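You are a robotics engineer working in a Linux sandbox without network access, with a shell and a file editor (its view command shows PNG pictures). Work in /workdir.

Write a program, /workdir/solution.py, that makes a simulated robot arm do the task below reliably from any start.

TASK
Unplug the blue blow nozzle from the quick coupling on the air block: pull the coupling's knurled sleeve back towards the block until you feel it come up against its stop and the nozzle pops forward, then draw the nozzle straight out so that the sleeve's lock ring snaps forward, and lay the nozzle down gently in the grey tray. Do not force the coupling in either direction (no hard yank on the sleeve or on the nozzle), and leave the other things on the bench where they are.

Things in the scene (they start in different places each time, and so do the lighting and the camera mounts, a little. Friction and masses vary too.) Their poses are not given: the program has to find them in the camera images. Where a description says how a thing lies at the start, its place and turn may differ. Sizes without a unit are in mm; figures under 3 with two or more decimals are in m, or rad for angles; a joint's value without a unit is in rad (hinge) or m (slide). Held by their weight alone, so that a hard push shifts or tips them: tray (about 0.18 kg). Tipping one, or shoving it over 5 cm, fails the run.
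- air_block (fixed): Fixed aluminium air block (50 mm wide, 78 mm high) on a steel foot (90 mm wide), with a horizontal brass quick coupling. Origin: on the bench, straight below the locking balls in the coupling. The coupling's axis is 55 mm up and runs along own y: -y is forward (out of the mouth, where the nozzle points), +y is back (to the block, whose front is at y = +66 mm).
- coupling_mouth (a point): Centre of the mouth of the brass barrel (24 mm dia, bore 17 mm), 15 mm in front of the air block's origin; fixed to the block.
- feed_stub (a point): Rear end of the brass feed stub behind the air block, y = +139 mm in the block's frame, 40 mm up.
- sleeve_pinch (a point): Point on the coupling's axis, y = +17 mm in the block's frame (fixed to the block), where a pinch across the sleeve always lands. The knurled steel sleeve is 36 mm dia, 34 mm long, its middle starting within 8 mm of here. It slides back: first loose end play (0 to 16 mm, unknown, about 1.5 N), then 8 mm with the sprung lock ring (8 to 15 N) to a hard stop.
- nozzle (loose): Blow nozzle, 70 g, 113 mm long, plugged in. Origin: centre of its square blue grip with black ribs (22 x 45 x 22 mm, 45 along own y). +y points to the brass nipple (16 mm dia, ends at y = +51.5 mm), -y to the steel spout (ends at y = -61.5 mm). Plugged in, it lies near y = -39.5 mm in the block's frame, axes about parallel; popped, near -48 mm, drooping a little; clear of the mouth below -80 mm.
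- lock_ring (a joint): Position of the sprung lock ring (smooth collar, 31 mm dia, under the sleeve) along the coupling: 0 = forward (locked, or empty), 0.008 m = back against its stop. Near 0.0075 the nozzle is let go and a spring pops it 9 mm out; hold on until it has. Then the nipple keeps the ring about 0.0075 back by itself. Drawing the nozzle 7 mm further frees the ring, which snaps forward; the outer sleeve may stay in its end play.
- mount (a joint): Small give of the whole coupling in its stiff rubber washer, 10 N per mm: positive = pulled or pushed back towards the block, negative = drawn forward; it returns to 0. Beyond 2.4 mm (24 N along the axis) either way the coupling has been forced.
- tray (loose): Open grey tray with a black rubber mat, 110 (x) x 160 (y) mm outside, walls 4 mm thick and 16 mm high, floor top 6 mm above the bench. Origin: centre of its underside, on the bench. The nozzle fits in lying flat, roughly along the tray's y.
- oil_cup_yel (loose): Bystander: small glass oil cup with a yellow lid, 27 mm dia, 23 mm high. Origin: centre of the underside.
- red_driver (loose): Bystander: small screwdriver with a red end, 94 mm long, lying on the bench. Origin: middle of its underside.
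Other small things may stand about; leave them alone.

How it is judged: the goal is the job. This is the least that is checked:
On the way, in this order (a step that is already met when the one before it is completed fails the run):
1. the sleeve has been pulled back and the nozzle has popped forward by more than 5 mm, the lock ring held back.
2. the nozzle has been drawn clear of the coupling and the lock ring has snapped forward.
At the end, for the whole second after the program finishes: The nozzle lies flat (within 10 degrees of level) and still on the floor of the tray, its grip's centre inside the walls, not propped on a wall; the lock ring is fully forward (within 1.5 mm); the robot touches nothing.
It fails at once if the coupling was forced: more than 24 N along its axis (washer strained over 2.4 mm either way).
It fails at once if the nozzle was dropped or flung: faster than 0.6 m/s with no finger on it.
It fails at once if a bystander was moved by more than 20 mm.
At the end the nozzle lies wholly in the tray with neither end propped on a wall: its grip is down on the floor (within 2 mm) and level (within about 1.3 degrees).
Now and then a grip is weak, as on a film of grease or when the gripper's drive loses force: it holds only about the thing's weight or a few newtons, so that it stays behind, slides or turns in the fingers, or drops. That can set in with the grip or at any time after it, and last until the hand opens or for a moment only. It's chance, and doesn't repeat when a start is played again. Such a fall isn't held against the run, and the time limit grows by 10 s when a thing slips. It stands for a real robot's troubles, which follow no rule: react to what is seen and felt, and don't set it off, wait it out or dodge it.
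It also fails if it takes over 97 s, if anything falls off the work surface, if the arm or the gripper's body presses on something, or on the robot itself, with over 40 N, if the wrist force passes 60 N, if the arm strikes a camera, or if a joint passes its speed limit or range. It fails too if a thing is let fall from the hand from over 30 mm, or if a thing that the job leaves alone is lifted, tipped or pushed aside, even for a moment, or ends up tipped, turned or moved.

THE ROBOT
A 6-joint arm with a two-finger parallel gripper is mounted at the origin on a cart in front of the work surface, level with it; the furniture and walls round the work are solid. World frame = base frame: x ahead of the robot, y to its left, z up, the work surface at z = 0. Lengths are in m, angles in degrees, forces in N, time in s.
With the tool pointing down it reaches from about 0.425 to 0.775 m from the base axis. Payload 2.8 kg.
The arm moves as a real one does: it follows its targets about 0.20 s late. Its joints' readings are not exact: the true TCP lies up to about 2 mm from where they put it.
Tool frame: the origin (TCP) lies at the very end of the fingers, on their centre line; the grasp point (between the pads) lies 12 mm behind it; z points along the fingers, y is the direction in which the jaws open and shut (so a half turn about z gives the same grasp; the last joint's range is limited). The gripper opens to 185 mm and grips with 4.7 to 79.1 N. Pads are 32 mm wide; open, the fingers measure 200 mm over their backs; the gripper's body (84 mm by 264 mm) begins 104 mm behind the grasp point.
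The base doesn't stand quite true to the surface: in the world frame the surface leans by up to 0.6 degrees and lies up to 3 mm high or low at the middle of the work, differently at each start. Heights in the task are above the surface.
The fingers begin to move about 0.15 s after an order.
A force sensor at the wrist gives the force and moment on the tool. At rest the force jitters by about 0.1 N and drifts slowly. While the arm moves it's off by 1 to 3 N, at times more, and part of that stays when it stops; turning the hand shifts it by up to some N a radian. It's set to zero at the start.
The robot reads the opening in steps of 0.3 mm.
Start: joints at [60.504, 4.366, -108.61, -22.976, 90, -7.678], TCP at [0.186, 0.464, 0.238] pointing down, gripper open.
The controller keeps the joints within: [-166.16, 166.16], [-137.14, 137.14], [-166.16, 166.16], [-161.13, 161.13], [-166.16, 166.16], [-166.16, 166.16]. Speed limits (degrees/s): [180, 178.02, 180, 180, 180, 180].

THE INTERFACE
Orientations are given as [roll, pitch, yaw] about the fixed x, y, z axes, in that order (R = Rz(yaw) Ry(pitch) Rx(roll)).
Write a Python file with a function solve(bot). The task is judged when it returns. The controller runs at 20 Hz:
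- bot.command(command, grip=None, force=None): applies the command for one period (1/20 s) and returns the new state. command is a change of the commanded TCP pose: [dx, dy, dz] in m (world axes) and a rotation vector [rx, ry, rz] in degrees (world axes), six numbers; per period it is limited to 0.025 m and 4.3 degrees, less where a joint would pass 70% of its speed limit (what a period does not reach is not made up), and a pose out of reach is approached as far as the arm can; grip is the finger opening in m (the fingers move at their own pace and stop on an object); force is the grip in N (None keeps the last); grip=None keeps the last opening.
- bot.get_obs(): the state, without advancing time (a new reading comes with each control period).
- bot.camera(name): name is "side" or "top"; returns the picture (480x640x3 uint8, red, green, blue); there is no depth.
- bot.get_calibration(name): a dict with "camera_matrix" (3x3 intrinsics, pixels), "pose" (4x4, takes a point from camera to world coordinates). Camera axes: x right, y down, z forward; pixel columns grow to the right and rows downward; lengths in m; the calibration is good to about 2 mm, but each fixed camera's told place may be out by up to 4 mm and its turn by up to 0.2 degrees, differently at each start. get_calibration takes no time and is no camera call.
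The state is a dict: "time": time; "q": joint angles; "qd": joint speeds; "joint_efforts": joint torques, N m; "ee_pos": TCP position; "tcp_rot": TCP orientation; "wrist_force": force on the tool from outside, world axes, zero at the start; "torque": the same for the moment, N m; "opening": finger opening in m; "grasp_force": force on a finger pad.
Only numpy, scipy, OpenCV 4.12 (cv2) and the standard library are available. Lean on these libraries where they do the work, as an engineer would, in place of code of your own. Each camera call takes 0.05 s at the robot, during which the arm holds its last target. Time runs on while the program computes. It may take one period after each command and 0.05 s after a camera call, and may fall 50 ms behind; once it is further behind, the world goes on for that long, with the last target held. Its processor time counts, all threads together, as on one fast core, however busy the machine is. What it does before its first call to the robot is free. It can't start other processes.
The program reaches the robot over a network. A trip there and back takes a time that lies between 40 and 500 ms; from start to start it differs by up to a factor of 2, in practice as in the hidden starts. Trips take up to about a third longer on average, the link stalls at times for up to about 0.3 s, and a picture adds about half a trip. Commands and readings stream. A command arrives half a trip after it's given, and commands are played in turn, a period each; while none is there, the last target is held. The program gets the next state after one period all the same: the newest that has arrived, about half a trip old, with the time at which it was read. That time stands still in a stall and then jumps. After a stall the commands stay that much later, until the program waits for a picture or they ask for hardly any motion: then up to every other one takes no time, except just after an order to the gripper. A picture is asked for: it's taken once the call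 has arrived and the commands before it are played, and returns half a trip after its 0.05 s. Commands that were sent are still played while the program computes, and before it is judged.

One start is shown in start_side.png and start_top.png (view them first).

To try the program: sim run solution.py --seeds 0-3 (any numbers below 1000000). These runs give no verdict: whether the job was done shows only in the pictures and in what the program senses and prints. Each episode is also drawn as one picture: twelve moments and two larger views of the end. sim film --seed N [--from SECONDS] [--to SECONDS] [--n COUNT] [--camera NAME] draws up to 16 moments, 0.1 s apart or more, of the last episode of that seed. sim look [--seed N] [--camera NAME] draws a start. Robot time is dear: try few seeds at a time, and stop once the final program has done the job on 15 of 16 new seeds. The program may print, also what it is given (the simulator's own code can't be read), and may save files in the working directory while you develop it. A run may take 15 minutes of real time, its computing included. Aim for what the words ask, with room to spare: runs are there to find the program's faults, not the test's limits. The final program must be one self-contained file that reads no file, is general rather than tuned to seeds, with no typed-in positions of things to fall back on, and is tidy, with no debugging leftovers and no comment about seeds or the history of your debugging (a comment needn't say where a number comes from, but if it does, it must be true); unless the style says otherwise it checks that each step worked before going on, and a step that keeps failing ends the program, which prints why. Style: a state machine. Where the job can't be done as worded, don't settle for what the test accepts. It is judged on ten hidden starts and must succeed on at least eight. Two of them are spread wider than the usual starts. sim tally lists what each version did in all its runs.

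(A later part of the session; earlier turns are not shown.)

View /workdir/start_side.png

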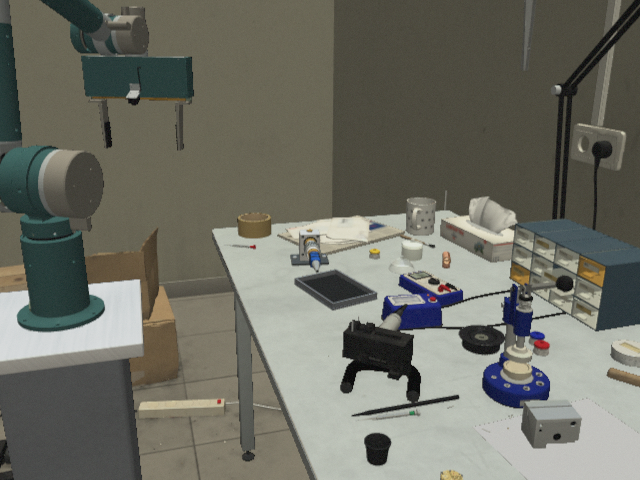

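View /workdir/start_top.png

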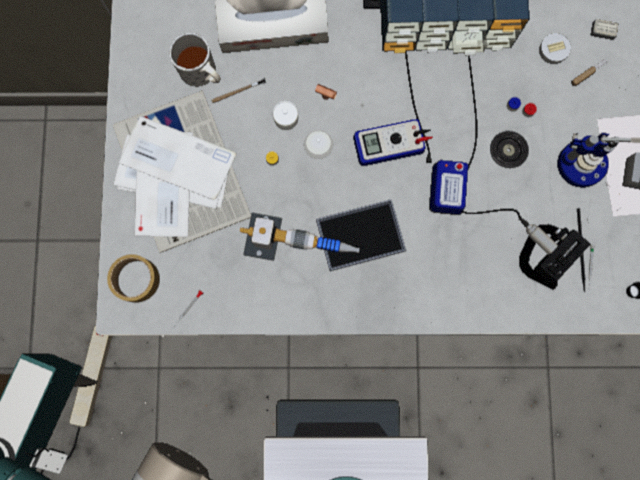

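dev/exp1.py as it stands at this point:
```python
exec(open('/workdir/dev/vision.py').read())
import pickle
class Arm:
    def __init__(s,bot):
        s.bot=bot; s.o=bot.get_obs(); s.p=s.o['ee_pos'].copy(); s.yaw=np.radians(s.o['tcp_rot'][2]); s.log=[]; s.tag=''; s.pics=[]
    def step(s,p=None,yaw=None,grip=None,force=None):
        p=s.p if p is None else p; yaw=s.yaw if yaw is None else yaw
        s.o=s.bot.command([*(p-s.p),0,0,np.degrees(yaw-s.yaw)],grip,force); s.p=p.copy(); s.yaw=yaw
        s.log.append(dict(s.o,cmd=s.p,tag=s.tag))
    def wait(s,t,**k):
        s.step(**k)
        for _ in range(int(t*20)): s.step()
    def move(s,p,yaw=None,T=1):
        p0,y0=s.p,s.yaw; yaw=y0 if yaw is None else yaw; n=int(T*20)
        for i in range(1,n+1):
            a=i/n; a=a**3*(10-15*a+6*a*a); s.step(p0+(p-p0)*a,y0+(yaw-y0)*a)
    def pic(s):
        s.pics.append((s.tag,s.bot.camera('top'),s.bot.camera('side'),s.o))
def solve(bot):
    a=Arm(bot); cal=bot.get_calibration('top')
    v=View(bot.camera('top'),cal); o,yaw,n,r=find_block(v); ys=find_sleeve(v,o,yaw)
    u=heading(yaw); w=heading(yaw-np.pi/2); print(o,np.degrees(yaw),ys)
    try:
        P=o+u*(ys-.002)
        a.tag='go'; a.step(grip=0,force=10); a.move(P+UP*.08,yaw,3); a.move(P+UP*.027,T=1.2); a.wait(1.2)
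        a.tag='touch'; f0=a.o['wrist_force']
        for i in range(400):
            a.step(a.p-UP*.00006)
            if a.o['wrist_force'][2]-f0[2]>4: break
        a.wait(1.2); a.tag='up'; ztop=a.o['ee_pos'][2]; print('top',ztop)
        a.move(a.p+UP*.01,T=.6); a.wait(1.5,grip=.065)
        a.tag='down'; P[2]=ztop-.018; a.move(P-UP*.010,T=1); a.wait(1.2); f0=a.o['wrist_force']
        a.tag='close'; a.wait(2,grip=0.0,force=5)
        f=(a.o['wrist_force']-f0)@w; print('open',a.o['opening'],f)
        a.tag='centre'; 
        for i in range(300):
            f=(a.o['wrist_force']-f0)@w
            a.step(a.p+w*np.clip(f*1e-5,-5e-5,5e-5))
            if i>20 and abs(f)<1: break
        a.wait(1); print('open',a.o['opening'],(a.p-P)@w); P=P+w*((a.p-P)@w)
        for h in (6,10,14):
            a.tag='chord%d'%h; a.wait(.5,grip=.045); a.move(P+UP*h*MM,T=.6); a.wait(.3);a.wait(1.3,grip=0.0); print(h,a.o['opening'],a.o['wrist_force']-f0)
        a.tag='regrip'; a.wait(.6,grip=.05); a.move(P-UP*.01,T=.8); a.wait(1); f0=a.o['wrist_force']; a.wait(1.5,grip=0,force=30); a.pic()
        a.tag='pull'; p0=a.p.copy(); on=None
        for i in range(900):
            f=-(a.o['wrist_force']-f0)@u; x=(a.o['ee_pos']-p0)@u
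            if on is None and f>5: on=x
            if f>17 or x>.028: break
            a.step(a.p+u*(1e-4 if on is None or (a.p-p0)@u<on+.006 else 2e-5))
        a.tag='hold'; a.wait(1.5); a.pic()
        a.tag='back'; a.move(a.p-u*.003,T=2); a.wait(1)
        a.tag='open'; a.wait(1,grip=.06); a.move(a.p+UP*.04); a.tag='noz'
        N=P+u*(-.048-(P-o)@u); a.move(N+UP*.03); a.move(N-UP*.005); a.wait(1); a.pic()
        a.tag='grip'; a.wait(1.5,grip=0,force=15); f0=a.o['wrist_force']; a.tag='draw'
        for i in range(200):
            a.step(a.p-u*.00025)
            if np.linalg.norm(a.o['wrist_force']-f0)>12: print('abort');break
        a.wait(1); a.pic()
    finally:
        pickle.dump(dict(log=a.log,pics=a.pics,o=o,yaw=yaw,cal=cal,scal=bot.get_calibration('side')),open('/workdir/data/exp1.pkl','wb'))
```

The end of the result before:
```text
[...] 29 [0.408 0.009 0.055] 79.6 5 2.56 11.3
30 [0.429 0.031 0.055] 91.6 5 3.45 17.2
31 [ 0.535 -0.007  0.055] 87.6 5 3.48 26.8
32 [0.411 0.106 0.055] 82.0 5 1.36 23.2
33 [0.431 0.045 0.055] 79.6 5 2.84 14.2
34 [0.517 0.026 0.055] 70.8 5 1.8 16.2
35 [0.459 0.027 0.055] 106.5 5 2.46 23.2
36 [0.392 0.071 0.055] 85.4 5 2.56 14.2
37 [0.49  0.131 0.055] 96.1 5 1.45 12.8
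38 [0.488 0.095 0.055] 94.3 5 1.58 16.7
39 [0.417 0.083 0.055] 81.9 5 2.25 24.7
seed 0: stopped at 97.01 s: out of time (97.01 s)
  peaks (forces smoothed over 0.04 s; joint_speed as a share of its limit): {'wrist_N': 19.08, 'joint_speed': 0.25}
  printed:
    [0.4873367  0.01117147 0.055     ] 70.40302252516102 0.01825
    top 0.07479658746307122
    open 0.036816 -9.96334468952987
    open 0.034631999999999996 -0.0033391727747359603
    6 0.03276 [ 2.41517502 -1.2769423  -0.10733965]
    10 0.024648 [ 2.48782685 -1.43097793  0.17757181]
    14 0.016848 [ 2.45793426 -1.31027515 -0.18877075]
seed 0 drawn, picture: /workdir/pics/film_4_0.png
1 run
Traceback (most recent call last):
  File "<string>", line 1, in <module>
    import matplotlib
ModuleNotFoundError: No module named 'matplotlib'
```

```bash
cd /workdir; ls data; cat > dev/show.py <<'E'
import pickle,sys,numpy as np
np.set_printoptions(precision=2,suppress=True,linewidth=200)
d=pickle.load(open(sys.argv[1],'rb')); yaw=d['yaw'];o=d['o']
R=np.array([[np.sin(yaw),-np.cos(yaw),0],[np.cos(yaw),np.sin(yaw),0],[0,0,1]])
tags=sys.argv[3:]
for i,l in enumerate(d['log']):
    if i%int(sys.argv[2])==0 and (not tags or l['tag'] in tags):
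        print(i,'%.2f'%l['time'],l['tag'],R@(l['cmd']-o)*1e3,R@(l['ee_pos']-o)*1e3,R@l['wrist_force'],R@l['torque'],'%.1f %.1f'%(l['opening']*1e3,l['grasp_force']))
E
python3 dev/show.py data/exp1.pkl 6
```

View /workdir/pics/film_4_0.png

```text
cap_1799216721539.pkl
cap_1799216722250.pkl
cap_1799216723406.pkl
Traceback (most recent call last):
  File "/workdir/dev/show.py", line 3, in <module>
    d=pickle.load(open(sys.argv[1],'rb')); yaw=d['yaw'];o=d['o']
                  ~~~~^^^^^^^^^^^^^^^^^^
FileNotFoundError: [Errno 2] No such file or directory: 'data/exp1.pkl'
```

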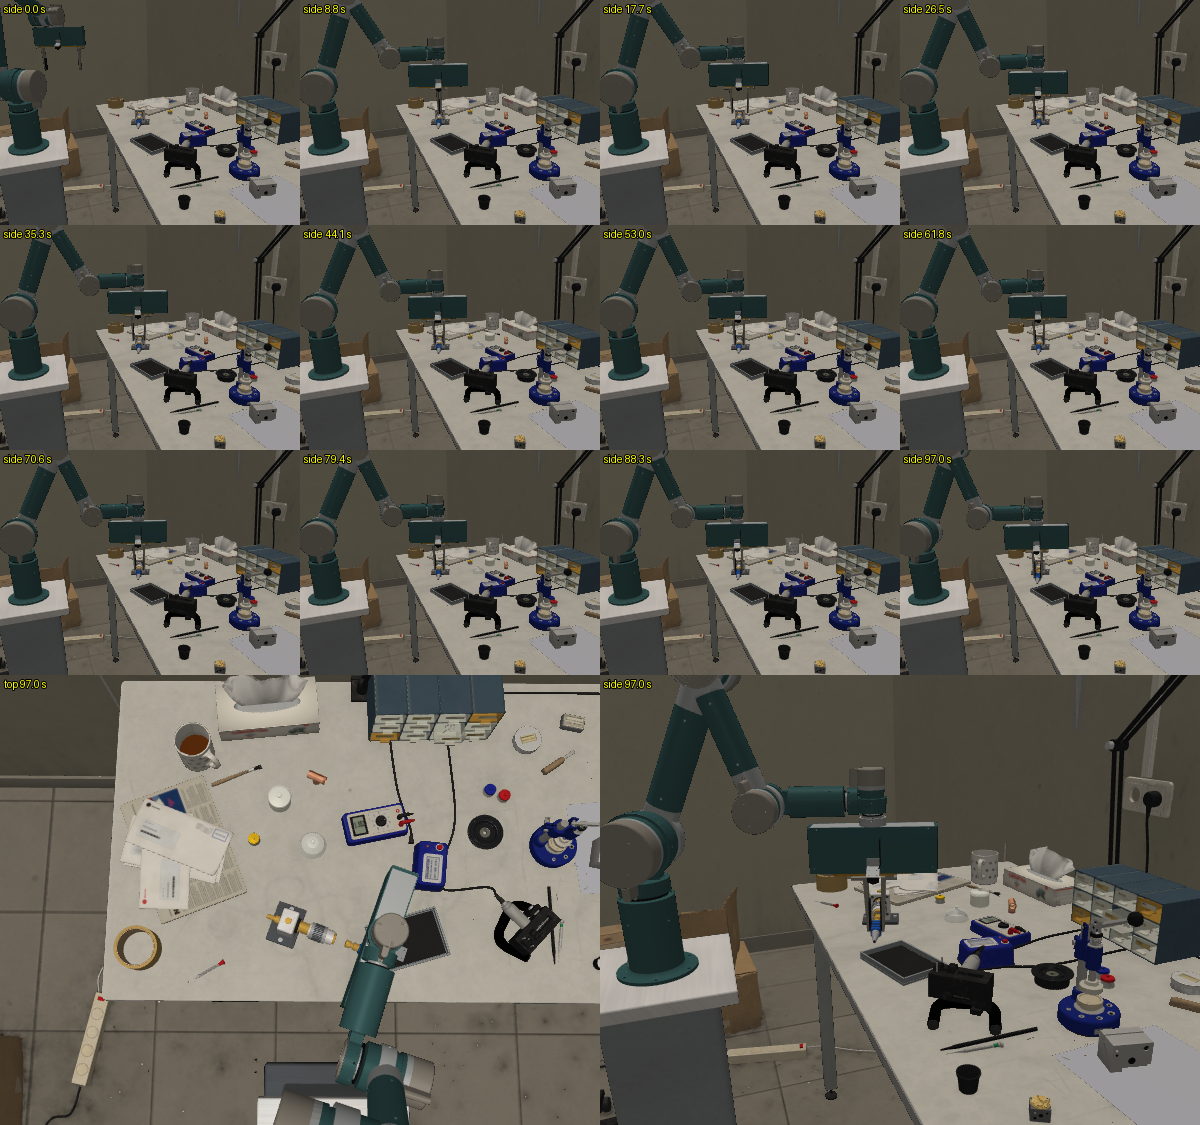

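```bash
cd /workdir; python3 - <<'E'
s=open('dev/exp1.py').read()
a=s.index("        for h in (6,10,14)"); b=s.index("        a.tag='pull'")
s=s[:a]+"        a.tag='regrip'; a.wait(1.2,grip=0,force=30)\n"+s[b:]
s=s.replace("1e-4 if on is None or (a.p-p0)@u<on+.006 else 2e-5","1.5e-4 if on is None or (a.p-p0)@u<on+.006 else 3e-5")
s=s.replace("        s.log.append(","        if s.o['time']>92: raise RuntimeError('late')\n        s.log.append(")
open('dev/exp1.py','w').write(s)
E
sim run dev/exp1.py --seeds 0;  python3 dev/show.py data/exp1.pkl 6
```

```text
seed 0: ran (79.91 s)
  peaks (forces smoothed over 0.04 s; joint_speed as a share of its limit): {'wrist_N': 23.27, 'joint_speed': 0.25}
  printed:
    [0.4873367  0.01117147 0.055     ] 70.40302252516102 0.01825
    top 0.07479658746307122
    open 0.036816 -9.96334468952987
    open 0.034631999999999996 -0.0033391727747359603
seed 0 drawn, picture: /workdir/pics/film_5_0.png
1 run
0 0.55 go [-436.08  325.18  182.73] [-436.01  325.55  183.17] [-0.04 -0.14 -0.16] [-0.    0.    0.01] 184.7 0.0
6 0.87 go [-432.35  322.54  181.85] [-436.02  325.53  183.15] [-0.02 -0.05 -0.23] [-0.    0.01 -0.  ] 184.7 0.0
12 1.16 go [-410.82  307.29  176.78] [-436.04  325.54  183.17] [ 0.   -0.19 -0.17] [-0.02  0.   -0.01] 183.1 0.0
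18 1.49 go [-364.96  274.8   165.98] [-433.3   324.98  183.84] [-0.34  0.69  0.34] [ 0.04  0.03 -0.  ] 125.4 0.0
24 1.75 go [-297.65  227.11  150.12] [-417.47  312.93  179.42] [-0.62  0.78 -0.24] [0.02 0.04 0.  ] 76.8 0.0
30 2.08 go [-218.04  170.72  131.37] [-373.28  282.06  169.21] [-0.5   0.31 -0.1 ] [0.02 0.06 0.  ] 15.6 0.0
36 2.39 go [-138.43  114.32  112.61] [-305.65  234.83  153.53] [-0.53 -0.34 -0.44] [0.01 0.03 0.  ] 0.6 0.0
42 2.65 go [-71.12  66.63  96.75] [-245.78  192.09  139.39] [-0.42  0.49 -0.26] [ 0.03  0.05 -0.01] 0.6 0.0
48 2.99 go [-25.26  34.14  85.95] [-158.84  131.37  121.37] [ 0.18 -1.11  0.13] [-0.02  0.   -0.  ] 0.6 0.0
54 3.26 go [-3.73 18.89 80.88] [-98.7   83.88 102.86] [ 0.39  0.14 -0.11] [-0.04 -0.01 -0.01] 0.6 0.0
60 3.58 go [ 0.   16.25 80.  ] [-42.13  43.32  89.7 ] [ 0.4  -0.44 -0.25] [-0.02 -0.03  0.  ] 0.6 0.0
66 3.85 go [ 0.   16.25 74.51] [-12.24  24.37  83.52] [ 0.49 -0.15  0.05] [-0.02 -0.03 -0.  ] 0.6 0.0
72 4.12 go [ 0.   16.25 53.5 ] [-1.64 17.76 81.08] [ 0.03 -0.3  -0.12] [-0.02 -0.02 -0.  ] 0.6 0.0
78 4.44 go [ 0.   16.25 32.49] [ 1.79 17.45 79.96] [-0.35 -0.02  0.05] [-0.02  0.03  0.  ] 0.6 0.0
84 4.78 go [ 0.   16.25 27.  ] [ 0.88 17.   60.08] [-0.47 -0.5   0.15] [-0.01  0.01  0.01] 0.6 0.0
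90 5.07 go [ 0.   16.25 27.  ] [ 0.33 16.79 39.4 ] [-0.   -0.21 -0.56] [ 0. -0.  0.] 0.6 0.0
96 5.38 go [ 0.   16.25 27.  ] [ 0.03 16.7  28.68] [-0.24  0.25 -0.06] [0.   0.01 0.  ] 0.6 0.0
102 5.69 go [ 0.   16.25 27.  ] [ 0.24 16.76 28.08] [-0.22  0.    0.09] [-0.01  0.    0.01] 0.6 0.0
108 5.99 go [ 0.   16.25 27.  ] [ 0.11 16.74 27.82] [-0.2   0.26 -0.09] [ 0.    0.01 -0.  ] 0.6 0.0
114 6.29 touch [ 0.   16.25 26.7 ] [ 0.1  16.72 27.77] [-0.21 -0.06 -0.  ] [-0.01  0.   -0.01] 0.6 0.0
120 6.59 touch [ 0.   16.25 26.34] [ 0.09 16.73 27.77] [-0.21  0.18 -0.02] [ 0. -0. -0.] 0.6 0.0
126 6.89 touch [ 0.   16.25 25.98] [ 0.11 16.72 27.55] [-0.2   0.02  0.25] [ 0.01 -0.01  0.  ] 0.6 0.0
132 7.17 touch [ 0.   16.25 25.62] [ 0.08 16.73 27.15] [-0.46  0.2  -0.02] [-0.    0.01  0.01] 0.6 0.0
138 7.48 touch [ 0.   16.25 25.26] [ 0.07 16.73 26.77] [-0.18  0.18 -0.01] [-0.    0.01  0.  ] 0.6 0.0
144 7.74 touch [ 0.   16.25 24.9 ] [ 0.09 16.7  26.5 ] [-0.23  0.2   0.07] [0.   0.01 0.  ] 0.6 0.0
150 8.08 touch [ 0.   16.25 24.54] [ 0.06 16.71 26.07] [-0.07  0.23  0.05] [0.01 0.01 0.  ] 0.6 0.0
156 8.38 touch [ 0.   16.25 24.18] [ 0.08 16.72 25.73] [-0.33  0.13  0.17] [ 0.  0. -0.] 0.6 0.0
162 8.69 touch [ 0.   16.25 23.82] [ 0.07 16.7  25.34] [-0.29  0.07  0.16] [-0.01  0.01 -0.  ] 0.6 0.0
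168 8.99 touch [ 0.   16.25 23.46] [ 0.09 16.71 25.  ] [-0.25  0.02  0.22] [-0.    0.01  0.  ] 0.6 0.0
174 9.25 touch [ 0.   16.25 23.1 ] [ 0.08 16.7  24.71] [-0.32  0.    0.22] [0.   0.01 0.  ] 0.6 0.0
180 9.57 touch [ 0.   16.25 22.74] [ 0.07 16.71 24.28] [-0.18 -0.    0.06] [-0.01  0.01 -0.  ] 0.6 0.0
186 9.89 touch [ 0.   16.25 22.38] [ 0.09 16.72 23.92] [-0.33 -0.23  0.13] [-0.02  0.01  0.  ] 0.6 0.0
192 10.18 touch [ 0.   16.25 22.02] [ 0.06 16.73 23.54] [-0.21 -0.02  0.1 ] [-0.02  0.02  0.  ] 0.6 0.0
198 10.49 touch [ 0.   16.25 21.66] [ 0.09 16.71 23.22] [-0.22 -0.14  0.12] [-0.01  0.01 -0.  ] 0.6 0.0
204 10.79 touch [ 0.   16.25 21.3 ] [ 0.08 16.74 22.84] [-0.3  -0.12  0.19] [-0.    0.01 -0.  ] 0.6 0.0
210 11.07 touch [ 0.   16.25 20.94] [ 0.09 16.72 22.52] [-0.36  0.05  0.06] [-0.01  0.01 -0.01] 0.6 0.0
216 11.37 touch [ 0.   16.25 20.58] [ 0.09 16.74 22.17] [-0.42 -0.07  0.12] [-0.01  0.    0.  ] 0.6 0.0
222 11.68 touch [ 0.   16.25 20.22] [ 0.08 16.72 21.77] [-0.29 -0.2   0.12] [ 0.    0.01 -0.  ] 0.6 0.0
228 11.99 touch [ 0.   16.25 19.86] [ 0.08 16.72 21.38] [-0.14  0.16  0.1 ] [-0.01  0.   -0.  ] 0.6 0.0
234 12.29 touch [ 0.   16.25 19.5 ] [ 0.06 16.72 20.99] [-0.32  0.07  0.05] [0.   0.   0.01] 0.6 0.0
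240 12.55 touch [ 0.   16.25 19.14] [ 0.06 16.73 20.69] [-0.24  0.13  0.2 ] [-0.01  0.01  0.  ] 0.6 0.0
246 12.84 touch [ 0.   16.25 18.78] [ 0.08 16.73 20.37] [-0.18  0.16  0.19] [ 0.    0.01 -0.  ] 0.6 0.0
252 13.18 touch [ 0.   16.25 18.42] [ 0.14 16.79 20.09] [-0.86  0.24  1.63] [0.04 0.18 0.01] 0.6 0.7
258 13.48 touch [ 0.   16.25 18.12] [ 0.35 16.83 19.93] [-2.77  0.61  5.65] [0.18 0.64 0.01] 0.6 2.8
264 13.79 touch [ 0.   16.25 18.12] [ 0.57 16.9  19.86] [-4.58  0.52  9.05] [ 0.19  1.14 -0.02] 0.6 4.5
270 14.08 touch [ 0.   16.25 18.12] [ 0.71 16.95 19.79] [-5.98  0.58 11.73] [ 0.14  1.5  -0.05] 0.6 5.7
276 14.37 touch [ 0.   16.25 18.12] [ 0.73 16.99 19.78] [-6.24  0.58 11.97] [ 0.15  1.56 -0.05] 0.6 5.8
282 14.69 touch [ 0.   16.25 18.12] [ 0.75 16.98 19.8 ] [-6.16  0.57 11.93] [ 0.14  1.56 -0.06] 0.6 5.8
288 14.95 up [ 0.   16.25 23.12] [ 0.74 16.96 19.78] [-6.18  0.55 11.81] [ 0.14  1.54 -0.04] 0.6 5.8
294 15.27 up [ 0.   16.25 28.12] [ 0.75 16.99 19.8 ] [-6.08  0.53 11.96] [ 0.14  1.55 -0.05] 0.6 5.8
300 15.53 up [ 0.   16.25 28.12] [ 0.27 16.8  19.86] [-1.63  1.1   8.33] [ 0.36  0.38 -0.  ] 0.6 4.2
306 15.88 up [ 0.   16.25 28.12] [-0.76 16.51 27.07] [0.07 0.24 0.19] [-0.   -0.02  0.01] 1.9 0.0
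312 16.18 up [ 0.   16.25 28.12] [-0.19 16.66 28.5 ] [-0.29  0.11  0.02] [-0.   -0.   -0.01] 51.8 0.0
318 16.49 up [ 0.   16.25 28.12] [ 0.01 16.69 28.81] [-0.29  0.02  0.04] [ 0.    0.01 -0.  ] 64.9 0.0
324 16.77 up [ 0.   16.25 28.12] [ 0.08 16.71 28.89] [-0.35  0.1   0.07] [ 0.    0.01 -0.01] 64.9 0.0
330 17.09 down [ 0.   16.25 24.36] [ 0.06 16.7  28.87] [-0.29  0.06  0.1 ] [-0.01  0.01  0.01] 64.9 0.0
336 17.39 down [ 0.   16.25  6.58] [ 0.06 16.72 28.87] [-0.18  0.02  0.09] [-0.    0.   -0.01] 64.9 0.0
342 17.68 down [ 0.   16.25 -7.24] [ 1.75 17.17 28.91] [-0.85  0.14  0.58] [-0.01  0.02 -0.  ] 64.9 0.0
348 17.99 down [ 0.   16.25 -8.2 ] [ 0.98 16.95 12.89] [-0.66  0.34  0.11] [-0.01  0.01  0.  ] 64.9 0.0
354 18.29 down [ 0.   16.25 -8.2 ] [-0.17 16.66 -3.9 ] [ 0.08  0.07 -0.08] [-0.01  0.    0.01] 64.9 0.0
360 18.56 down [ 0.   16.25 -8.2 ] [ 0.18 16.77 -6.98] [-0.37 -0.05  0.37] [-0.01  0.   -0.01] 64.9 0.0
366 18.88 down [ 0.   16.25 -8.2 ] [ 0.15 16.77 -7.27] [-0.12  0.1   0.26] [-0.    0.01 -0.  ] 64.9 0.0
372 19.18 close [ 0.   16.25 -8.2 ] [ 0.08 16.71 -7.43] [-0.22 -0.09  0.3 ] [ 0.01 -0.01 -0.  ] 64.9 0.0
378 19.48 close [ 0.   16.25 -8.2 ] [ 0.06 16.74 -7.44] [-0.23  0.11 -0.06] [-0.01  0.01  0.  ] 64.9 0.0
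384 19.79 close [ 0.   16.25 -8.2 ] [ 0.09 16.74 -7.43] [-0.33  0.1   0.26] [-0.01  0.02  0.01] 53.4 0.0
390 20.09 close [ 0.   16.25 -8.2 ] [-0.6  16.69 -7.8 ] [-10.07   1.49  10.59] [ 0.34  2.65 -0.02] 36.8 5.0
396 20.35 close [ 0.   16.25 -8.2 ] [-0.59 16.68 -7.79] [-10.18   1.59  10.62] [ 0.35  2.67 -0.01] 36.8 5.0
402 20.67 close [ 0.   16.25 -8.2 ] [-0.61 16.66 -7.81] [-10.2    1.64  10.64] [ 0.36  2.67 -0.01] 36.8 5.0
408 20.98 close [ 0.   16.25 -8.2 ] [-0.61 16.67 -7.81] [-10.18   1.56  10.54] [ 0.35  2.66 -0.01] 36.8 5.0
414 21.28 centre [-0.15 16.25 -8.2 ] [-0.6  16.67 -7.79] [-10.26   1.68  10.66] [ 0.36  2.67 -0.01] 36.8 5.0
420 21.57 centre [-0.45 16.25 -8.2 ] [-0.6  16.69 -7.79] [-10.12   1.64  10.62] [ 0.35  2.67 -0.01] 36.8 5.0
426 21.89 centre [-0.75 16.25 -8.2 ] [-0.6  16.67 -7.8 ] [-10.3    1.62  10.46] [ 0.36  2.68 -0.01] 36.8 5.0
432 22.15 centre [-1.05 16.25 -8.2 ] [-1.17 16.55 -8.13] [-10.4    1.62  10.25] [ 0.37  2.66 -0.01] 35.6 5.0
438 22.45 centre [-1.35 16.25 -8.2 ] [-1.57 16.43 -8.38] [-10.18   1.65   9.87] [ 0.37  2.63 -0.02] 34.9 5.0
444 22.79 centre [-1.65 16.25 -8.2 ] [-1.75 16.38 -8.41] [-10.08   1.68  11.25] [ 0.36  2.64 -0.01] 34.6 5.0
450 23.08 centre [-1.95 16.25 -8.2 ] [-1.83 16.35 -8.43] [-8.65  1.66 10.78] [0.37 2.24 0.01] 34.6 5.0
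456 23.38 centre [-2.25 16.25 -8.2 ] [-1.88 16.32 -8.4 ] [-7.13  1.63 10.16] [0.36 1.87 0.05] 34.6 5.0
462 23.69 centre [-2.55 16.25 -8.2 ] [-1.95 16.28 -8.4 ] [-5.79  1.5   9.65] [0.35 1.48 0.07] 34.6 5.0
468 23.96 centre [-2.84 16.25 -8.2 ] [-1.97 16.27 -8.36] [-4.48  1.78  9.19] [0.36 1.18 0.08] 34.6 5.0
474 24.06 centre [-3.09 16.25 -8.2 ] [-2.02 16.25 -8.39] [-4.19  1.58  8.91] [0.36 1.06 0.08] 34.6 5.0
480 24.56 centre [-3.25 16.25 -8.2 ] [-2.11 16.21 -8.38] [-2.23  1.59  8.16] [0.36 0.54 0.11] 34.6 5.0
486 24.88 centre [-3.34 16.25 -8.2 ] [-2.18 16.18 -8.37] [-0.94  1.6   7.79] [0.37 0.18 0.14] 34.6 5.0
492 25.17 centre [-3.34 16.25 -8.2 ] [-2.18 16.15 -8.35] [-0.19  1.6   7.45] [ 0.35 -0.02  0.16] 34.6 5.0
498 25.47 centre [-3.34 16.25 -8.2 ] [-2.2  16.16 -8.32] [0.28 1.58 7.36] [ 0.35 -0.14  0.15] 34.6 5.0
504 25.80 centre [-3.34 16.25 -8.2 ] [-2.23 16.14 -8.35] [0.22 1.49 7.29] [ 0.35 -0.15  0.16] 34.6 5.0
510 26.06 regrip [-3.34 16.25 -8.2 ] [-2.2  16.13 -8.35] [0.31 1.5  7.48] [ 0.35 -0.16  0.16] 34.6 5.0
516 26.39 regrip [-3.34 16.25 -8.2 ] [-2.21 16.16 -8.33] [0.32 1.7  7.44] [ 0.35 -0.16  0.16] 34.6 5.0
522 26.68 regrip [-3.34 16.25 -8.2 ] [-2.22 16.14 -8.34] [0.98 1.52 6.71] [ 0.37 -0.39  0.19] 34.6 30.0
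528 26.92 regrip [-3.34 16.25 -8.2 ] [-2.22 16.16 -8.33] [1.09 1.49 6.72] [ 0.36 -0.39  0.19] 34.6 30.0
534 27.27 pull [-3.34 16.55 -8.2 ] [-2.22 16.14 -8.35] [1.02 1.55 6.85] [ 0.37 -0.4   0.19] 34.6 30.0
540 27.57 pull [-3.34 17.45 -8.2 ] [-2.22 16.15 -8.35] [1.08 1.53 6.72] [ 0.38 -0.39  0.19] 34.6 30.0
546 27.89 pull [-3.34 18.35 -8.2 ] [-2.22 16.15 -8.34] [1.12 1.42 6.76] [ 0.37 -0.4   0.19] 34.6 30.0
552 28.18 pull [-3.34 19.25 -8.2 ] [-2.22 16.15 -8.35] [1.37 1.45 6.58] [ 0.38 -0.47  0.22] 34.6 30.0
558 28.42 pull [-3.34 20.15 -8.2 ] [-2.21 16.2  -8.32] [2.25 1.13 6.1 ] [ 0.26 -0.78  0.28] 34.6 30.0
564 28.76 pull [-3.34 21.05 -8.2 ] [-2.37 16.63 -8.29] [ 8.95 -1.26  1.63] [-0.3  -2.63  0.44] 34.6 30.0
570 29.09 pull [-3.34 21.95 -8.2 ] [-2.49 16.93 -8.26] [12.35 -1.37 -0.44] [-0.26 -3.58  0.52] 34.6 30.0
576 29.35 pull [-3.34 22.85 -8.2 ] [-2.57 17.86 -8.12] [12.8  -1.29 -6.28] [-0.2  -3.67  0.53] 34.6 30.0
582 29.68 pull [-3.34 23.75 -8.2 ] [-2.64 18.76 -7.97] [ 13.71  -1.4  -12.25] [-0.14 -3.9   0.55] 34.6 30.0
588 29.98 pull [-3.34 24.65 -8.2 ] [-2.72 19.61 -7.88] [ 15.    -1.09 -14.83] [-0.11 -4.18  0.57] 34.6 30.0
594 30.15 pull [-3.34 25.55 -8.2 ] [-2.76 20.07 -7.85] [ 15.26  -1.43 -15.95] [-0.1  -4.28  0.57] 34.6 30.0
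600 30.58 pull [-3.34 26.45 -8.2 ] [-2.76 21.34 -7.84] [ 14.71  -1.46 -15.01] [-0.12 -4.08  0.56] 34.6 30.0
606 30.89 pull [-3.34 27.35 -8.2 ] [-2.75 22.24 -7.84] [ 14.48  -1.43 -14.54] [-0.13 -4.05  0.57] 34.6 30.0
612 31.18 pull [-3.34 28.25 -8.2 ] [-2.77 23.22 -7.86] [ 14.45  -1.22 -14.51] [-0.12 -4.01  0.57] 34.6 30.0
618 31.48 pull [-3.34 29.15 -8.2 ] [-2.77 24.07 -7.85] [ 14.41  -1.57 -14.35] [-0.18 -3.98  0.57] 34.6 30.0
624 31.78 pull [-3.34 30.05 -8.2 ] [-2.73 24.39 -7.92] [ 13.28  -3.56 -12.83] [-0.69 -3.68  0.58] 34.6 30.0
630 32.04 pull [-3.34 30.83 -8.2 ] [-2.69 24.66 -7.98] [ 12.53  -5.15 -11.64] [-1.14 -3.44  0.58] 34.6 30.0
636 32.39 pull [-3.34 31.01 -8.2 ] [-2.63 24.97 -8.02] [ 11.53  -7.13 -10.1 ] [-1.65 -3.17  0.58] 34.6 30.0
642 32.69 pull [-3.34 31.19 -8.2 ] [-2.63 25.31 -8.1 ] [10.42 -9.13 -8.73] [-2.09 -2.91  0.57] 34.6 30.0
648 32.99 pull [-3.34 31.37 -8.2 ] [-2.62 25.54 -8.1 ] [10.47 -9.25 -8.67] [-2.15 -2.87  0.58] 34.6 30.0
654 33.29 pull [-3.34 31.55 -8.2 ] [-2.61 25.72 -8.1 ] [10.35 -9.26 -8.47] [-2.18 -2.88  0.57] 34.6 30.0
660 33.59 pull [-3.34 31.73 -8.2 ] [-2.59 25.85 -8.11] [10.39 -9.25 -8.4 ] [-2.22 -2.85  0.58] 34.6 30.0
666 33.88 pull [-3.34 31.91 -8.2 ] [-2.6  25.97 -8.12] [10.09 -9.52 -8.25] [-2.22 -2.78  0.58] 34.6 30.0
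672 34.19 pull [-3.34 32.09 -8.2 ] [-2.62 26.12 -8.15] [10.11 -9.64 -8.12] [-2.28 -2.78  0.59] 34.6 30.0
678 34.44 pull [-3.34 32.27 -8.2 ] [-2.59 26.26 -8.12] [10.16 -9.78 -8.1 ] [-2.3  -2.76  0.58] 34.6 30.0
684 34.76 pull [-3.34 32.45 -8.2 ] [-2.61 26.4  -8.14] [10.18 -9.73 -7.94] [-2.33 -2.77  0.58] 34.6 30.0
690 35.09 pull [-3.34 32.63 -8.2 ] [-2.6  26.61 -8.13] [10.23 -9.79 -7.97] [-2.33 -2.75  0.58] 34.6 30.0
696 35.39 pull [-3.34 32.81 -8.2 ] [-2.58 26.8  -8.1 ] [10.02 -9.69 -8.06] [-2.31 -2.76  0.59] 34.6 30.0
702 35.67 pull [-3.34 32.99 -8.2 ] [-2.6  27.   -8.12] [10.1  -9.71 -8.03] [-2.28 -2.74  0.57] 34.6 30.0
708 35.99 pull [-3.34 33.17 -8.2 ] [-2.61 27.22 -8.13] [ 9.9  -9.54 -7.96] [-2.25 -2.76  0.58] 34.6 30.0
714 36.28 pull [-3.34 33.35 -8.2 ] [-2.64 27.42 -8.14] [ 9.93 -9.43 -8.  ] [-2.21 -2.75  0.58] 34.6 30.0
720 36.54 pull [-3.34 33.53 -8.2 ] [-2.61 27.56 -8.13] [ 9.8  -9.25 -8.17] [-2.2  -2.75  0.57] 34.6 30.0
726 36.88 pull [-3.34 33.71 -8.2 ] [-2.62 27.81 -8.13] [ 9.86 -9.   -8.07] [-2.17 -2.75  0.56] 34.6 30.0
732 37.19 pull [-3.34 33.89 -8.2 ] [-2.6  27.99 -8.11] [10.01 -9.1  -8.02] [-2.16 -2.75  0.58] 34.6 30.0
738 37.44 pull [-3.34 34.07 -8.2 ] [-2.59 28.15 -8.11] [ 9.91 -9.22 -7.97] [-2.19 -2.74  0.56] 34.6 30.0
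744 37.79 pull [-3.34 34.25 -8.2 ] [-2.61 28.34 -8.12] [ 9.88 -9.26 -7.83] [-2.2  -2.74  0.57] 34.6 30.0
750 38.07 pull [-3.34 34.43 -8.2 ] [-2.61 28.49 -8.11] [ 9.76 -9.27 -7.9 ] [-2.22 -2.73  0.56] 34.6 30.0
756 38.37 pull [-3.34 34.61 -8.2 ] [-2.62 28.64 -8.14] [10.1  -9.49 -7.74] [-2.25 -2.72  0.56] 34.6 30.0
762 38.65 pull [-3.34 34.79 -8.2 ] [-2.62 28.8  -8.15] [ 9.89 -9.44 -7.88] [-2.28 -2.71  0.56] 34.6 30.0
768 38.96 pull [-3.34 34.97 -8.2 ] [-2.59 28.98 -8.13] [10.01 -9.38 -7.64] [-2.29 -2.7   0.56] 34.6 30.0
774 39.24 pull [-3.34 35.15 -8.2 ] [-2.6  29.14 -8.13] [ 9.79 -9.48 -7.61] [-2.3  -2.69  0.57] 34.6 30.0
780 39.55 pull [-3.34 35.33 -8.2 ] [-2.6  29.3  -8.13] [ 9.77 -9.63 -7.71] [-2.35 -2.69  0.58] 34.6 30.0
786 39.85 pull [-3.34 35.51 -8.2 ] [-2.6  29.49 -8.13] [ 9.72 -9.63 -7.45] [-2.34 -2.67  0.57] 34.6 30.0
792 40.17 pull [-3.34 35.69 -8.2 ] [-2.62 29.66 -8.15] [ 9.71 -9.48 -7.45] [-2.36 -2.66  0.56] 34.6 30.0
798 40.48 pull [-3.34 35.87 -8.2 ] [-2.6  29.87 -8.14] [ 9.51 -9.48 -7.43] [-2.32 -2.65  0.56] 34.6 30.0
804 40.77 pull [-3.34 36.05 -8.2 ] [-2.61 30.01 -8.15] [ 9.46 -9.67 -7.37] [-2.37 -2.64  0.56] 34.6 30.0
810 41.09 pull [-3.34 36.23 -8.2 ] [-2.6  30.22 -8.15] [ 9.45 -9.92 -7.2 ] [-2.39 -2.64  0.56] 34.6 30.0
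816 41.33 pull [-3.34 36.41 -8.2 ] [-2.59 30.36 -8.13] [ 9.49 -9.43 -7.41] [-2.34 -2.64  0.57] 34.6 30.0
822 41.67 pull [-3.34 36.59 -8.2 ] [-2.63 30.85 -8.12] [ 9.75 -8.06 -8.27] [-1.94 -2.69  0.56] 34.6 30.0
828 41.99 pull [-3.34 36.77 -8.2 ] [-2.62 30.98 -8.12] [ 9.5  -8.14 -8.04] [-2.03 -2.65  0.55] 34.6 30.0
834 42.27 pull [-3.34 36.95 -8.2 ] [-2.6  31.09 -8.13] [ 9.57 -8.68 -7.52] [-2.17 -2.64  0.56] 34.6 30.0
840 42.58 pull [-3.34 37.13 -8.2 ] [-2.61 31.22 -8.12] [ 9.85 -9.03 -8.13] [-2.21 -2.71  0.57] 34.6 30.0
846 42.89 pull [-3.34 37.31 -8.2 ] [-2.63 31.31 -8.11] [10.11 -9.27 -8.54] [-2.28 -2.77  0.56] 34.6 30.0
852 43.19 pull [-3.34 37.49 -8.2 ] [-2.63 31.37 -8.11] [10.16 -9.44 -9.1 ] [-2.31 -2.8   0.57] 34.6 30.0
858 43.48 pull [-3.34 37.67 -8.2 ] [-2.59 31.52 -8.16] [  9.15 -10.    -6.73] [-2.49 -2.52  0.55] 34.6 30.0
864 43.79 pull [-3.34 37.85 -8.2 ] [-2.56 31.64 -8.15] [  8.83 -10.45  -6.74] [-2.59 -2.47  0.55] 34.6 30.0
870 44.08 pull [-3.34 38.03 -8.2 ] [-2.57 31.74 -8.17] [  8.55 -10.8   -6.57] [-2.64 -2.34  0.55] 34.6 30.0
876 44.38 pull [-3.34 38.21 -8.2 ] [-2.56 31.85 -8.17] [  8.69 -11.09  -6.45] [-2.73 -2.41  0.56] 34.6 30.0
882 44.66 pull [-3.34 38.39 -8.2 ] [-2.56 31.9  -8.17] [  8.93 -10.95  -6.86] [-2.71 -2.42  0.57] 34.6 30.0
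888 44.98 pull [-3.34 38.57 -8.2 ] [-2.59 32.   -8.18] [  9.06 -11.3   -7.5 ] [-2.77 -2.51  0.57] 34.6 30.0
894 45.27 pull [-3.34 38.75 -8.2 ] [-2.59 32.13 -8.15] [  9.21 -11.56  -7.97] [-2.83 -2.59  0.59] 34.6 30.0
900 45.56 pull [-3.34 38.93 -8.2 ] [-2.54 32.25 -8.22] [  8.07 -11.96  -5.44] [-2.93 -2.23  0.56] 34.6 30.0
906 45.88 pull [-3.34 39.11 -8.2 ] [-2.54 32.37 -8.22] [  7.77 -12.23  -5.3 ] [-3.02 -2.16  0.56] 34.6 30.0
912 46.17 pull [-3.34 39.29 -8.2 ] [-2.54 32.53 -8.22] [  7.52 -12.5   -5.15] [-3.12 -2.05  0.52] 34.6 30.0
918 46.48 pull [-3.34 39.47 -8.2 ] [-2.52 32.58 -8.22] [  7.77 -12.75  -5.15] [-3.14 -2.16  0.56] 34.6 30.0
924 46.77 pull [-3.34 39.65 -8.2 ] [-2.56 32.67 -8.23] [  7.87 -12.73  -5.74] [-3.13 -2.19  0.56] 34.6 30.0
930 47.09 pull [-3.34 39.83 -8.2 ] [-2.54 32.77 -8.21] [  8.2  -12.8   -6.29] [-3.18 -2.28  0.58] 34.6 30.0
936 47.34 pull [-3.34 40.01 -8.2 ] [-2.51 32.88 -8.25] [  7.13 -13.1   -3.97] [-3.27 -1.96  0.54] 34.6 30.0
942 47.69 pull [-3.34 40.19 -8.2 ] [-2.54 33.08 -8.3 ] [  7.12 -13.42  -4.05] [-3.34 -1.93  0.54] 34.6 30.0
948 47.99 pull [-3.34 40.37 -8.2 ] [-2.51 33.25 -8.26] [  6.94 -13.46  -4.01] [-3.38 -1.87  0.54] 34.6 30.0
954 48.24 pull [-3.34 40.55 -8.2 ] [-2.52 33.38 -8.29] [  6.97 -13.68  -3.51] [-3.41 -1.92  0.55] 34.6 30.0
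960 48.54 pull [-3.34 40.73 -8.2 ] [-2.51 33.51 -8.26] [  7.23 -13.79  -4.19] [-3.44 -2.01  0.57] 34.6 30.0
966 48.87 pull [-3.34 40.91 -8.2 ] [-2.55 33.58 -8.29] [  7.6  -13.83  -4.79] [-3.42 -2.04  0.57] 34.6 30.0
972 49.17 pull [-3.34 41.09 -8.2 ] [-2.53 33.7  -8.24] [  7.45 -13.8   -5.29] [-3.43 -2.09  0.55] 34.6 30.0
978 49.47 pull [-3.34 41.27 -8.2 ] [-2.52 33.91 -8.3 ] [  6.75 -14.06  -3.16] [-3.52 -1.81  0.53] 34.6 30.0
984 49.79 pull [-3.34 41.45 -8.2 ] [-2.5  34.09 -8.3 ] [  6.35 -14.09  -3.21] [-3.59 -1.75  0.53] 34.6 30.0
990 50.08 pull [-3.34 41.63 -8.2 ] [-2.5  34.15 -8.32] [  6.03 -14.7   -3.  ] [-3.69 -1.59  0.53] 34.6 30.0
996 50.34 pull [-3.34 41.81 -8.2 ] [-2.49 34.21 -8.32] [  6.47 -14.96  -2.75] [-3.79 -1.74  0.56] 34.6 30.0
1002 50.67 pull [-3.34 41.99 -8.2 ] [-2.5  34.25 -8.31] [  6.36 -15.06  -3.25] [-3.84 -1.75  0.56] 34.6 30.0
1008 50.96 pull [-3.34 42.17 -8.2 ] [-2.48 34.3  -8.3 ] [  6.51 -15.61  -3.56] [-3.91 -1.79  0.55] 34.6 30.0
1014 51.26 pull [-3.34 42.35 -8.2 ] [-2.49 34.35 -8.32] [  6.6  -15.85  -3.36] [-3.99 -1.79  0.56] 34.6 30.0
1020 51.58 pull [-3.34 42.53 -8.2 ] [-2.46 34.48 -8.39] [  5.35 -16.6   -1.45] [-4.25 -1.44  0.53] 34.6 30.0
1026 51.85 pull [-3.34 42.71 -8.2 ] [-2.43 34.53 -8.39] [  4.98 -17.07  -1.25] [-4.3  -1.32  0.53] 34.6 30.0
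1032 52.17 hold [-3.34 42.71 -8.2 ] [-2.43 34.58 -8.42] [  5.23 -17.37  -1.03] [-4.41 -1.36  0.54] 34.6 30.0
1038 52.48 hold [-3.34 42.71 -8.2 ] [-2.45 34.64 -8.45] [  5.2  -17.77  -1.4 ] [-4.46 -1.37  0.54] 34.6 30.0
1044 52.79 hold [-3.34 42.71 -8.2 ] [-2.46 34.63 -8.44] [  5.32 -17.66  -1.65] [-4.48 -1.4   0.54] 34.6 30.0
1050 53.09 hold [-3.34 42.71 -8.2 ] [-2.46 34.64 -8.42] [  5.23 -17.72  -1.85] [-4.46 -1.4   0.55] 34.6 30.0
1056 53.36 hold [-3.34 42.71 -8.2 ] [-2.43 34.63 -8.41] [  5.33 -17.79  -1.7 ] [-4.48 -1.39  0.55] 34.6 30.0
1062 55.05 back [-3.34 42.66 -8.2 ] [-2.44 34.65 -8.4 ] [  5.13 -17.79  -1.67] [-4.47 -1.4   0.55] 34.6 30.0
1068 55.38 back [-3.34 42.32 -8.2 ] [-2.45 34.65 -8.42] [  5.15 -17.83  -1.7 ] [-4.48 -1.39  0.54] 34.6 30.0
1074 55.67 back [-3.34 41.63 -8.2 ] [-2.47 34.65 -8.45] [  5.26 -17.73  -1.5 ] [-4.47 -1.41  0.55] 34.6 30.0
1080 55.99 back [-3.34 40.79 -8.2 ] [-2.46 34.65 -8.42] [  5.29 -17.66  -1.51] [-4.47 -1.4   0.56] 34.6 30.0
1086 56.26 back [-3.34 40.1  -8.2 ] [-2.46 34.66 -8.43] [  5.29 -17.75  -1.5 ] [-4.48 -1.4   0.56] 34.6 30.0
1092 56.56 back [-3.34 39.76 -8.2 ] [-2.46 34.63 -8.43] [  5.24 -17.78  -1.5 ] [-4.47 -1.39  0.55] 34.6 30.0
1098 56.87 back [-3.34 39.71 -8.2 ] [-2.44 34.64 -8.42] [  4.79 -17.87  -1.21] [-4.49 -1.23  0.49] 34.6 30.0
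1104 57.17 back [-3.34 39.71 -8.2 ] [-2.44 34.63 -8.43] [  4.37 -17.68  -1.09] [-4.47 -1.14  0.46] 34.6 30.0
1110 57.45 back [-3.34 39.71 -8.2 ] [-2.46 34.65 -8.43] [  4.24 -17.6   -1.  ] [-4.47 -1.12  0.45] 34.6 30.0
1116 57.73 back [-3.34 39.71 -8.2 ] [-2.46 34.64 -8.42] [  4.26 -17.66  -0.99] [-4.47 -1.12  0.44] 34.6 30.0
1122 58.08 open [-3.34 39.71 -8.2 ] [-2.5  34.64 -8.46] [  4.19 -17.6   -1.02] [-4.47 -1.11  0.43] 34.6 30.0
1128 58.38 open [-3.34 39.71 -8.2 ] [-2.46 34.64 -8.44] [  4.27 -17.52  -1.07] [-4.47 -1.12  0.44] 34.6 30.0
1134 58.67 open [-3.34 39.71 -8.2 ] [-3.46 37.78 -8.43] [-0.32 -0.1  -0.26] [-0.03  0.   -0.01] 55.8 0.0
1140 58.98 open [-3.34 39.71 -8.16] [-4.17 39.46 -8.42] [-0.22  0.29  0.24] [ 0. -0. -0.] 59.9 0.0
1146 59.28 open [-3.34 39.71  1.2 ] [-3.66 40.03 -8.08] [-0.33  0.16  0.18] [-0.   -0.01 -0.01] 59.9 0.0
1152 59.58 open [-3.34 39.71 22.39] [-3.58 40.08 -7.98] [-0.26  0.17 -0.05] [-0.   -0.01 -0.01] 59.9 0.0
1158 59.88 open [-3.34 39.71 31.75] [-3.6  40.1  -0.95] [-0.26  0.4  -0.42] [-0.    0.01 -0.  ] 59.9 0.0
1164 60.15 noz [-3.34 30.63 31.8 ] [-2.94 40.31 17.44] [0.23 0.38 0.07] [ 0.    0.02 -0.  ] 59.9 0.0
1170 60.48 noz [ -3.34 -12.31  31.8 ] [-3.01 40.28 31.26] [-0.25  0.35  0.34] [ 0.   -0.01 -0.01] 59.9 0.0
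1176 60.77 noz [ -3.34 -45.67  31.8 ] [-1.94 34.55 33.82] [0.11 0.83 0.72] [ 0.07 -0.03  0.01] 59.9 0.0
1182 61.08 noz [ -3.34 -48.    30.87] [-3.12 -5.95 32.54] [-0.3  -0.11 -0.12] [-0.01  0.   -0.01] 59.9 0.0
1188 61.38 noz [ -3.34 -48.    17.56] [ -3.11 -40.54  32.58] [-0.46 -0.48  0.5 ] [-0.06  0.    0.  ] 59.9 0.0
1194 61.68 noz [ -3.34 -48.     0.42] [ -2.96 -46.94  32.68] [-0.25  0.26 -0.24] [ 0.  0. -0.] 59.9 0.0
1200 61.95 noz [ -3.34 -48.    -3.2 ] [ -2.47 -47.18  25.8 ] [-0.02  0.29  0.62] [0.   0.02 0.  ] 59.9 0.0
1206 62.27 noz [ -3.34 -48.    -3.2 ] [ -3.52 -47.54   5.77] [-0.29  0.45  0.18] [-0.01  0.01 -0.01] 59.9 0.0
1212 62.56 noz [ -3.34 -48.    -3.2 ] [ -3.36 -47.53  -1.81] [-0.17  0.03  0.18] [ 0.01  0.01 -0.  ] 59.9 0.0
1218 62.86 noz [ -3.34 -48.    -3.2 ] [ -3.12 -47.52  -2.17] [-0.43  0.18  0.19] [-0.    0.01  0.  ] 59.9 0.0
1224 64.57 grip [ -3.34 -48.    -3.2 ] [ -3.27 -47.53  -2.44] [-0.41  0.13  0.22] [ 0.    0.01 -0.  ] 59.9 0.0
1230 64.85 grip [ -3.34 -48.    -3.2 ] [ -3.27 -47.54  -2.44] [-0.2   0.15  0.37] [ 0.01  0.01 -0.  ] 59.9 0.0
1236 65.16 grip [ -3.34 -48.    -3.2 ] [ -3.26 -47.53  -2.43] [-0.35  0.11  0.5 ] [0.   0.02 0.01] 36.5 0.0
1242 65.45 grip [ -3.34 -48.    -3.2 ] [ -2.95 -47.77  -2.26] [ 2.54 -1.04 -1.1 ] [-0.37 -0.68 -0.11] 22.2 14.9
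1248 65.78 grip [ -3.34 -48.    -3.2 ] [ -2.97 -47.77  -2.27] [ 2.43 -0.68 -1.16] [-0.32 -0.65 -0.11] 22.2 14.9
1254 66.08 draw [ -3.34 -48.75  -3.2 ] [ -2.95 -47.79  -2.26] [ 2.63 -0.9  -1.26] [-0.32 -0.67 -0.12] 21.8 14.9
1260 66.37 draw [ -3.34 -50.25  -3.2 ] [ -2.96 -47.79  -2.27] [ 2.61 -0.78 -1.59] [-0.31 -0.66 -0.11] 21.8 14.9
1266 66.68 draw [ -3.34 -51.75  -3.2 ] [ -2.89 -48.03  -2.26] [ 2.02  0.85 -1.23] [ 0.16 -0.54 -0.09] 21.8 14.9
1272 66.97 draw [ -3.34 -53.25  -3.2 ] [ -3.05 -48.7   -2.44] [ 4.03  3.99 -0.43] [ 0.87 -1.01 -0.2 ] 22.2 14.9
1278 67.28 draw [ -3.34 -54.75  -3.2 ] [ -3.04 -50.02  -2.58] [ 3.94  4.22 -0.04] [ 1.02 -1.06 -0.22] 22.2 14.9
1284 67.58 draw [ -3.34 -56.25  -3.2 ] [ -3.11 -51.23  -2.77] [4.16 5.1  0.3 ] [ 1.22 -1.08 -0.22] 22.2 15.0
1290 67.86 draw [ -3.34 -57.75  -3.2 ] [ -3.18 -53.08  -3.03] [ 4.4  -0.98  0.36] [-0.44 -1.16 -0.25] 22.2 15.0
1296 68.17 draw [ -3.34 -59.25  -3.2 ] [ -3.48 -55.16  -3.34] [3.54 1.58 1.25] [ 0.4  -0.96 -0.17] 22.2 14.9
1302 68.48 draw [ -3.34 -60.75  -3.2 ] [ -3.54 -56.75  -2.78] [ 4.39  1.53 -1.2 ] [ 0.3  -1.12 -0.23] 22.2 14.9
1308 68.78 draw [ -3.34 -62.25  -3.2 ] [ -3.51 -58.23  -2.65] [ 3.93  1.42 -1.75] [ 0.24 -1.01 -0.2 ] 22.2 14.9
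1314 69.03 draw [ -3.34 -63.75  -3.2 ] [ -3.49 -59.54  -2.6 ] [ 3.5   1.33 -1.98] [ 0.2  -0.9  -0.19] 22.2 14.9
1320 69.35 draw [ -3.34 -65.25  -3.2 ] [ -3.46 -61.1   -2.57] [ 2.67  1.28 -2.41] [ 0.17 -0.78 -0.17] 22.2 14.9
1326 69.67 draw [ -3.34 -66.75  -3.2 ] [ -3.42 -62.7   -2.53] [ 2.47  1.3  -2.52] [ 0.14 -0.67 -0.13] 22.2 14.9
1332 69.97 draw [ -3.34 -68.25  -3.2 ] [ -3.39 -64.35  -2.52] [ 1.91  1.29 -2.25] [ 0.09 -0.54 -0.11] 22.2 14.9
1338 70.25 draw [ -3.34 -69.75  -3.2 ] [ -3.37 -65.76  -2.51] [ 1.58  0.74 -1.95] [ 0.08 -0.43 -0.08] 21.8 14.9
1344 70.58 draw [ -3.34 -71.25  -3.2 ] [ -3.38 -67.4   -2.46] [-0.01  0.32 -0.21] [ 0.02  0.01 -0.  ] 21.8 14.9
1350 70.85 draw [ -3.34 -72.75  -3.2 ] [ -3.29 -68.75  -2.45] [-0.23  0.06 -0.55] [-0.    0.02 -0.  ] 21.8 14.9
1356 71.14 draw [ -3.34 -74.25  -3.2 ] [ -3.29 -70.2   -2.45] [-0.53  0.16 -0.53] [0.01 0.02 0.01] 21.8 14.9
1362 71.48 draw [ -3.34 -75.75  -3.2 ] [ -3.29 -71.9   -2.44] [-0.22  0.32 -0.31] [ 0.    0.01 -0.01] 21.8 14.9
1368 71.75 draw [ -3.34 -77.25  -3.2 ] [ -3.28 -73.24  -2.44] [-0.2   0.27 -0.39] [-0. -0.  0.] 21.8 14.9
1374 72.08 draw [ -3.34 -78.75  -3.2 ] [ -3.28 -74.91  -2.43] [-0.01  0.19 -0.29] [-0.01  0.01  0.  ] 21.8 14.9
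1380 72.38 draw [ -3.34 -80.25  -3.2 ] [ -3.27 -76.42  -2.43] [-0.11  0.18 -0.67] [-0.    0.01 -0.  ] 21.8 14.9
1386 72.67 draw [ -3.34 -81.75  -3.2 ] [ -3.26 -77.83  -2.44] [-0.29  0.31 -0.43] [ 0.01  0.01 -0.01] 21.8 14.9
1392 72.95 draw [ -3.34 -83.25  -3.2 ] [ -3.27 -79.24  -2.44] [-0.47  0.23 -0.4 ] [-0.    0.01 -0.01] 21.8 14.9
1398 73.27 draw [ -3.34 -84.75  -3.2 ] [ -3.27 -80.82  -2.43] [-0.28  0.23 -0.37] [0.01 0.   0.01] 21.8 14.9
1404 73.57 draw [ -3.34 -86.25  -3.2 ] [ -3.27 -82.32  -2.43] [-0.28  0.11 -0.36] [ 0.    0.01 -0.  ] 21.8 14.9
1410 73.88 draw [ -3.34 -87.75  -3.2 ] [ -3.27 -83.9   -2.43] [-0.16  0.28 -0.4 ] [0.01 0.   0.  ] 21.8 14.9
1416 74.17 draw [ -3.34 -89.25  -3.2 ] [ -3.27 -85.33  -2.42] [-0.2   0.34 -0.29] [-0.01 -0.    0.01] 21.8 14.9
1422 74.38 draw [ -3.34 -90.75  -3.2 ] [ -3.28 -86.41  -2.44] [-0.3  -0.08 -0.36] [ 0.01  0.   -0.01] 21.8 14.9
1428 74.78 draw [ -3.34 -92.25  -3.2 ] [ -3.26 -88.35  -2.42] [-0.25  0.28 -0.21] [-0.    0.01 -0.01] 21.8 14.9
1434 75.05 draw [ -3.34 -93.75  -3.2 ] [ -3.28 -89.36  -2.45] [-0.43  0.32 -0.47] [ 0.01  0.02 -0.02] 21.8 14.9
1440 75.38 draw [ -3.34 -95.25  -3.2 ] [ -3.28 -91.    -2.44] [-0.24  0.41 -0.22] [ 0.01  0.01 -0.  ] 21.8 14.9
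1446 75.68 draw [ -3.34 -96.75  -3.2 ] [ -3.28 -92.49  -2.44] [-0.13  0.16 -0.23] [-0.    0.01 -0.  ] 21.8 14.9
1452 75.92 draw [ -3.34 -98.    -3.2 ] [ -3.27 -93.7   -2.44] [-0.44  0.34 -0.31] [ 0.    0.01 -0.01] 21.8 14.9
1458 76.27 draw [ -3.34 -98.    -3.2 ] [ -3.31 -95.4   -2.46] [-0.27  0.31 -0.4 ] [ 0.01  0.02 -0.  ] 21.8 14.9
1464 76.55 draw [ -3.34 -98.    -3.2 ] [ -3.27 -96.82  -2.43] [-0.34  0.44 -0.44] [ 0.01  0.01 -0.01] 21.8 14.9
1470 76.88 draw [ -3.34 -98.    -3.2 ] [ -3.29 -97.54  -2.46] [-0.49  0.24 -0.44] [-0.    0.02  0.  ] 21.8 14.9
```

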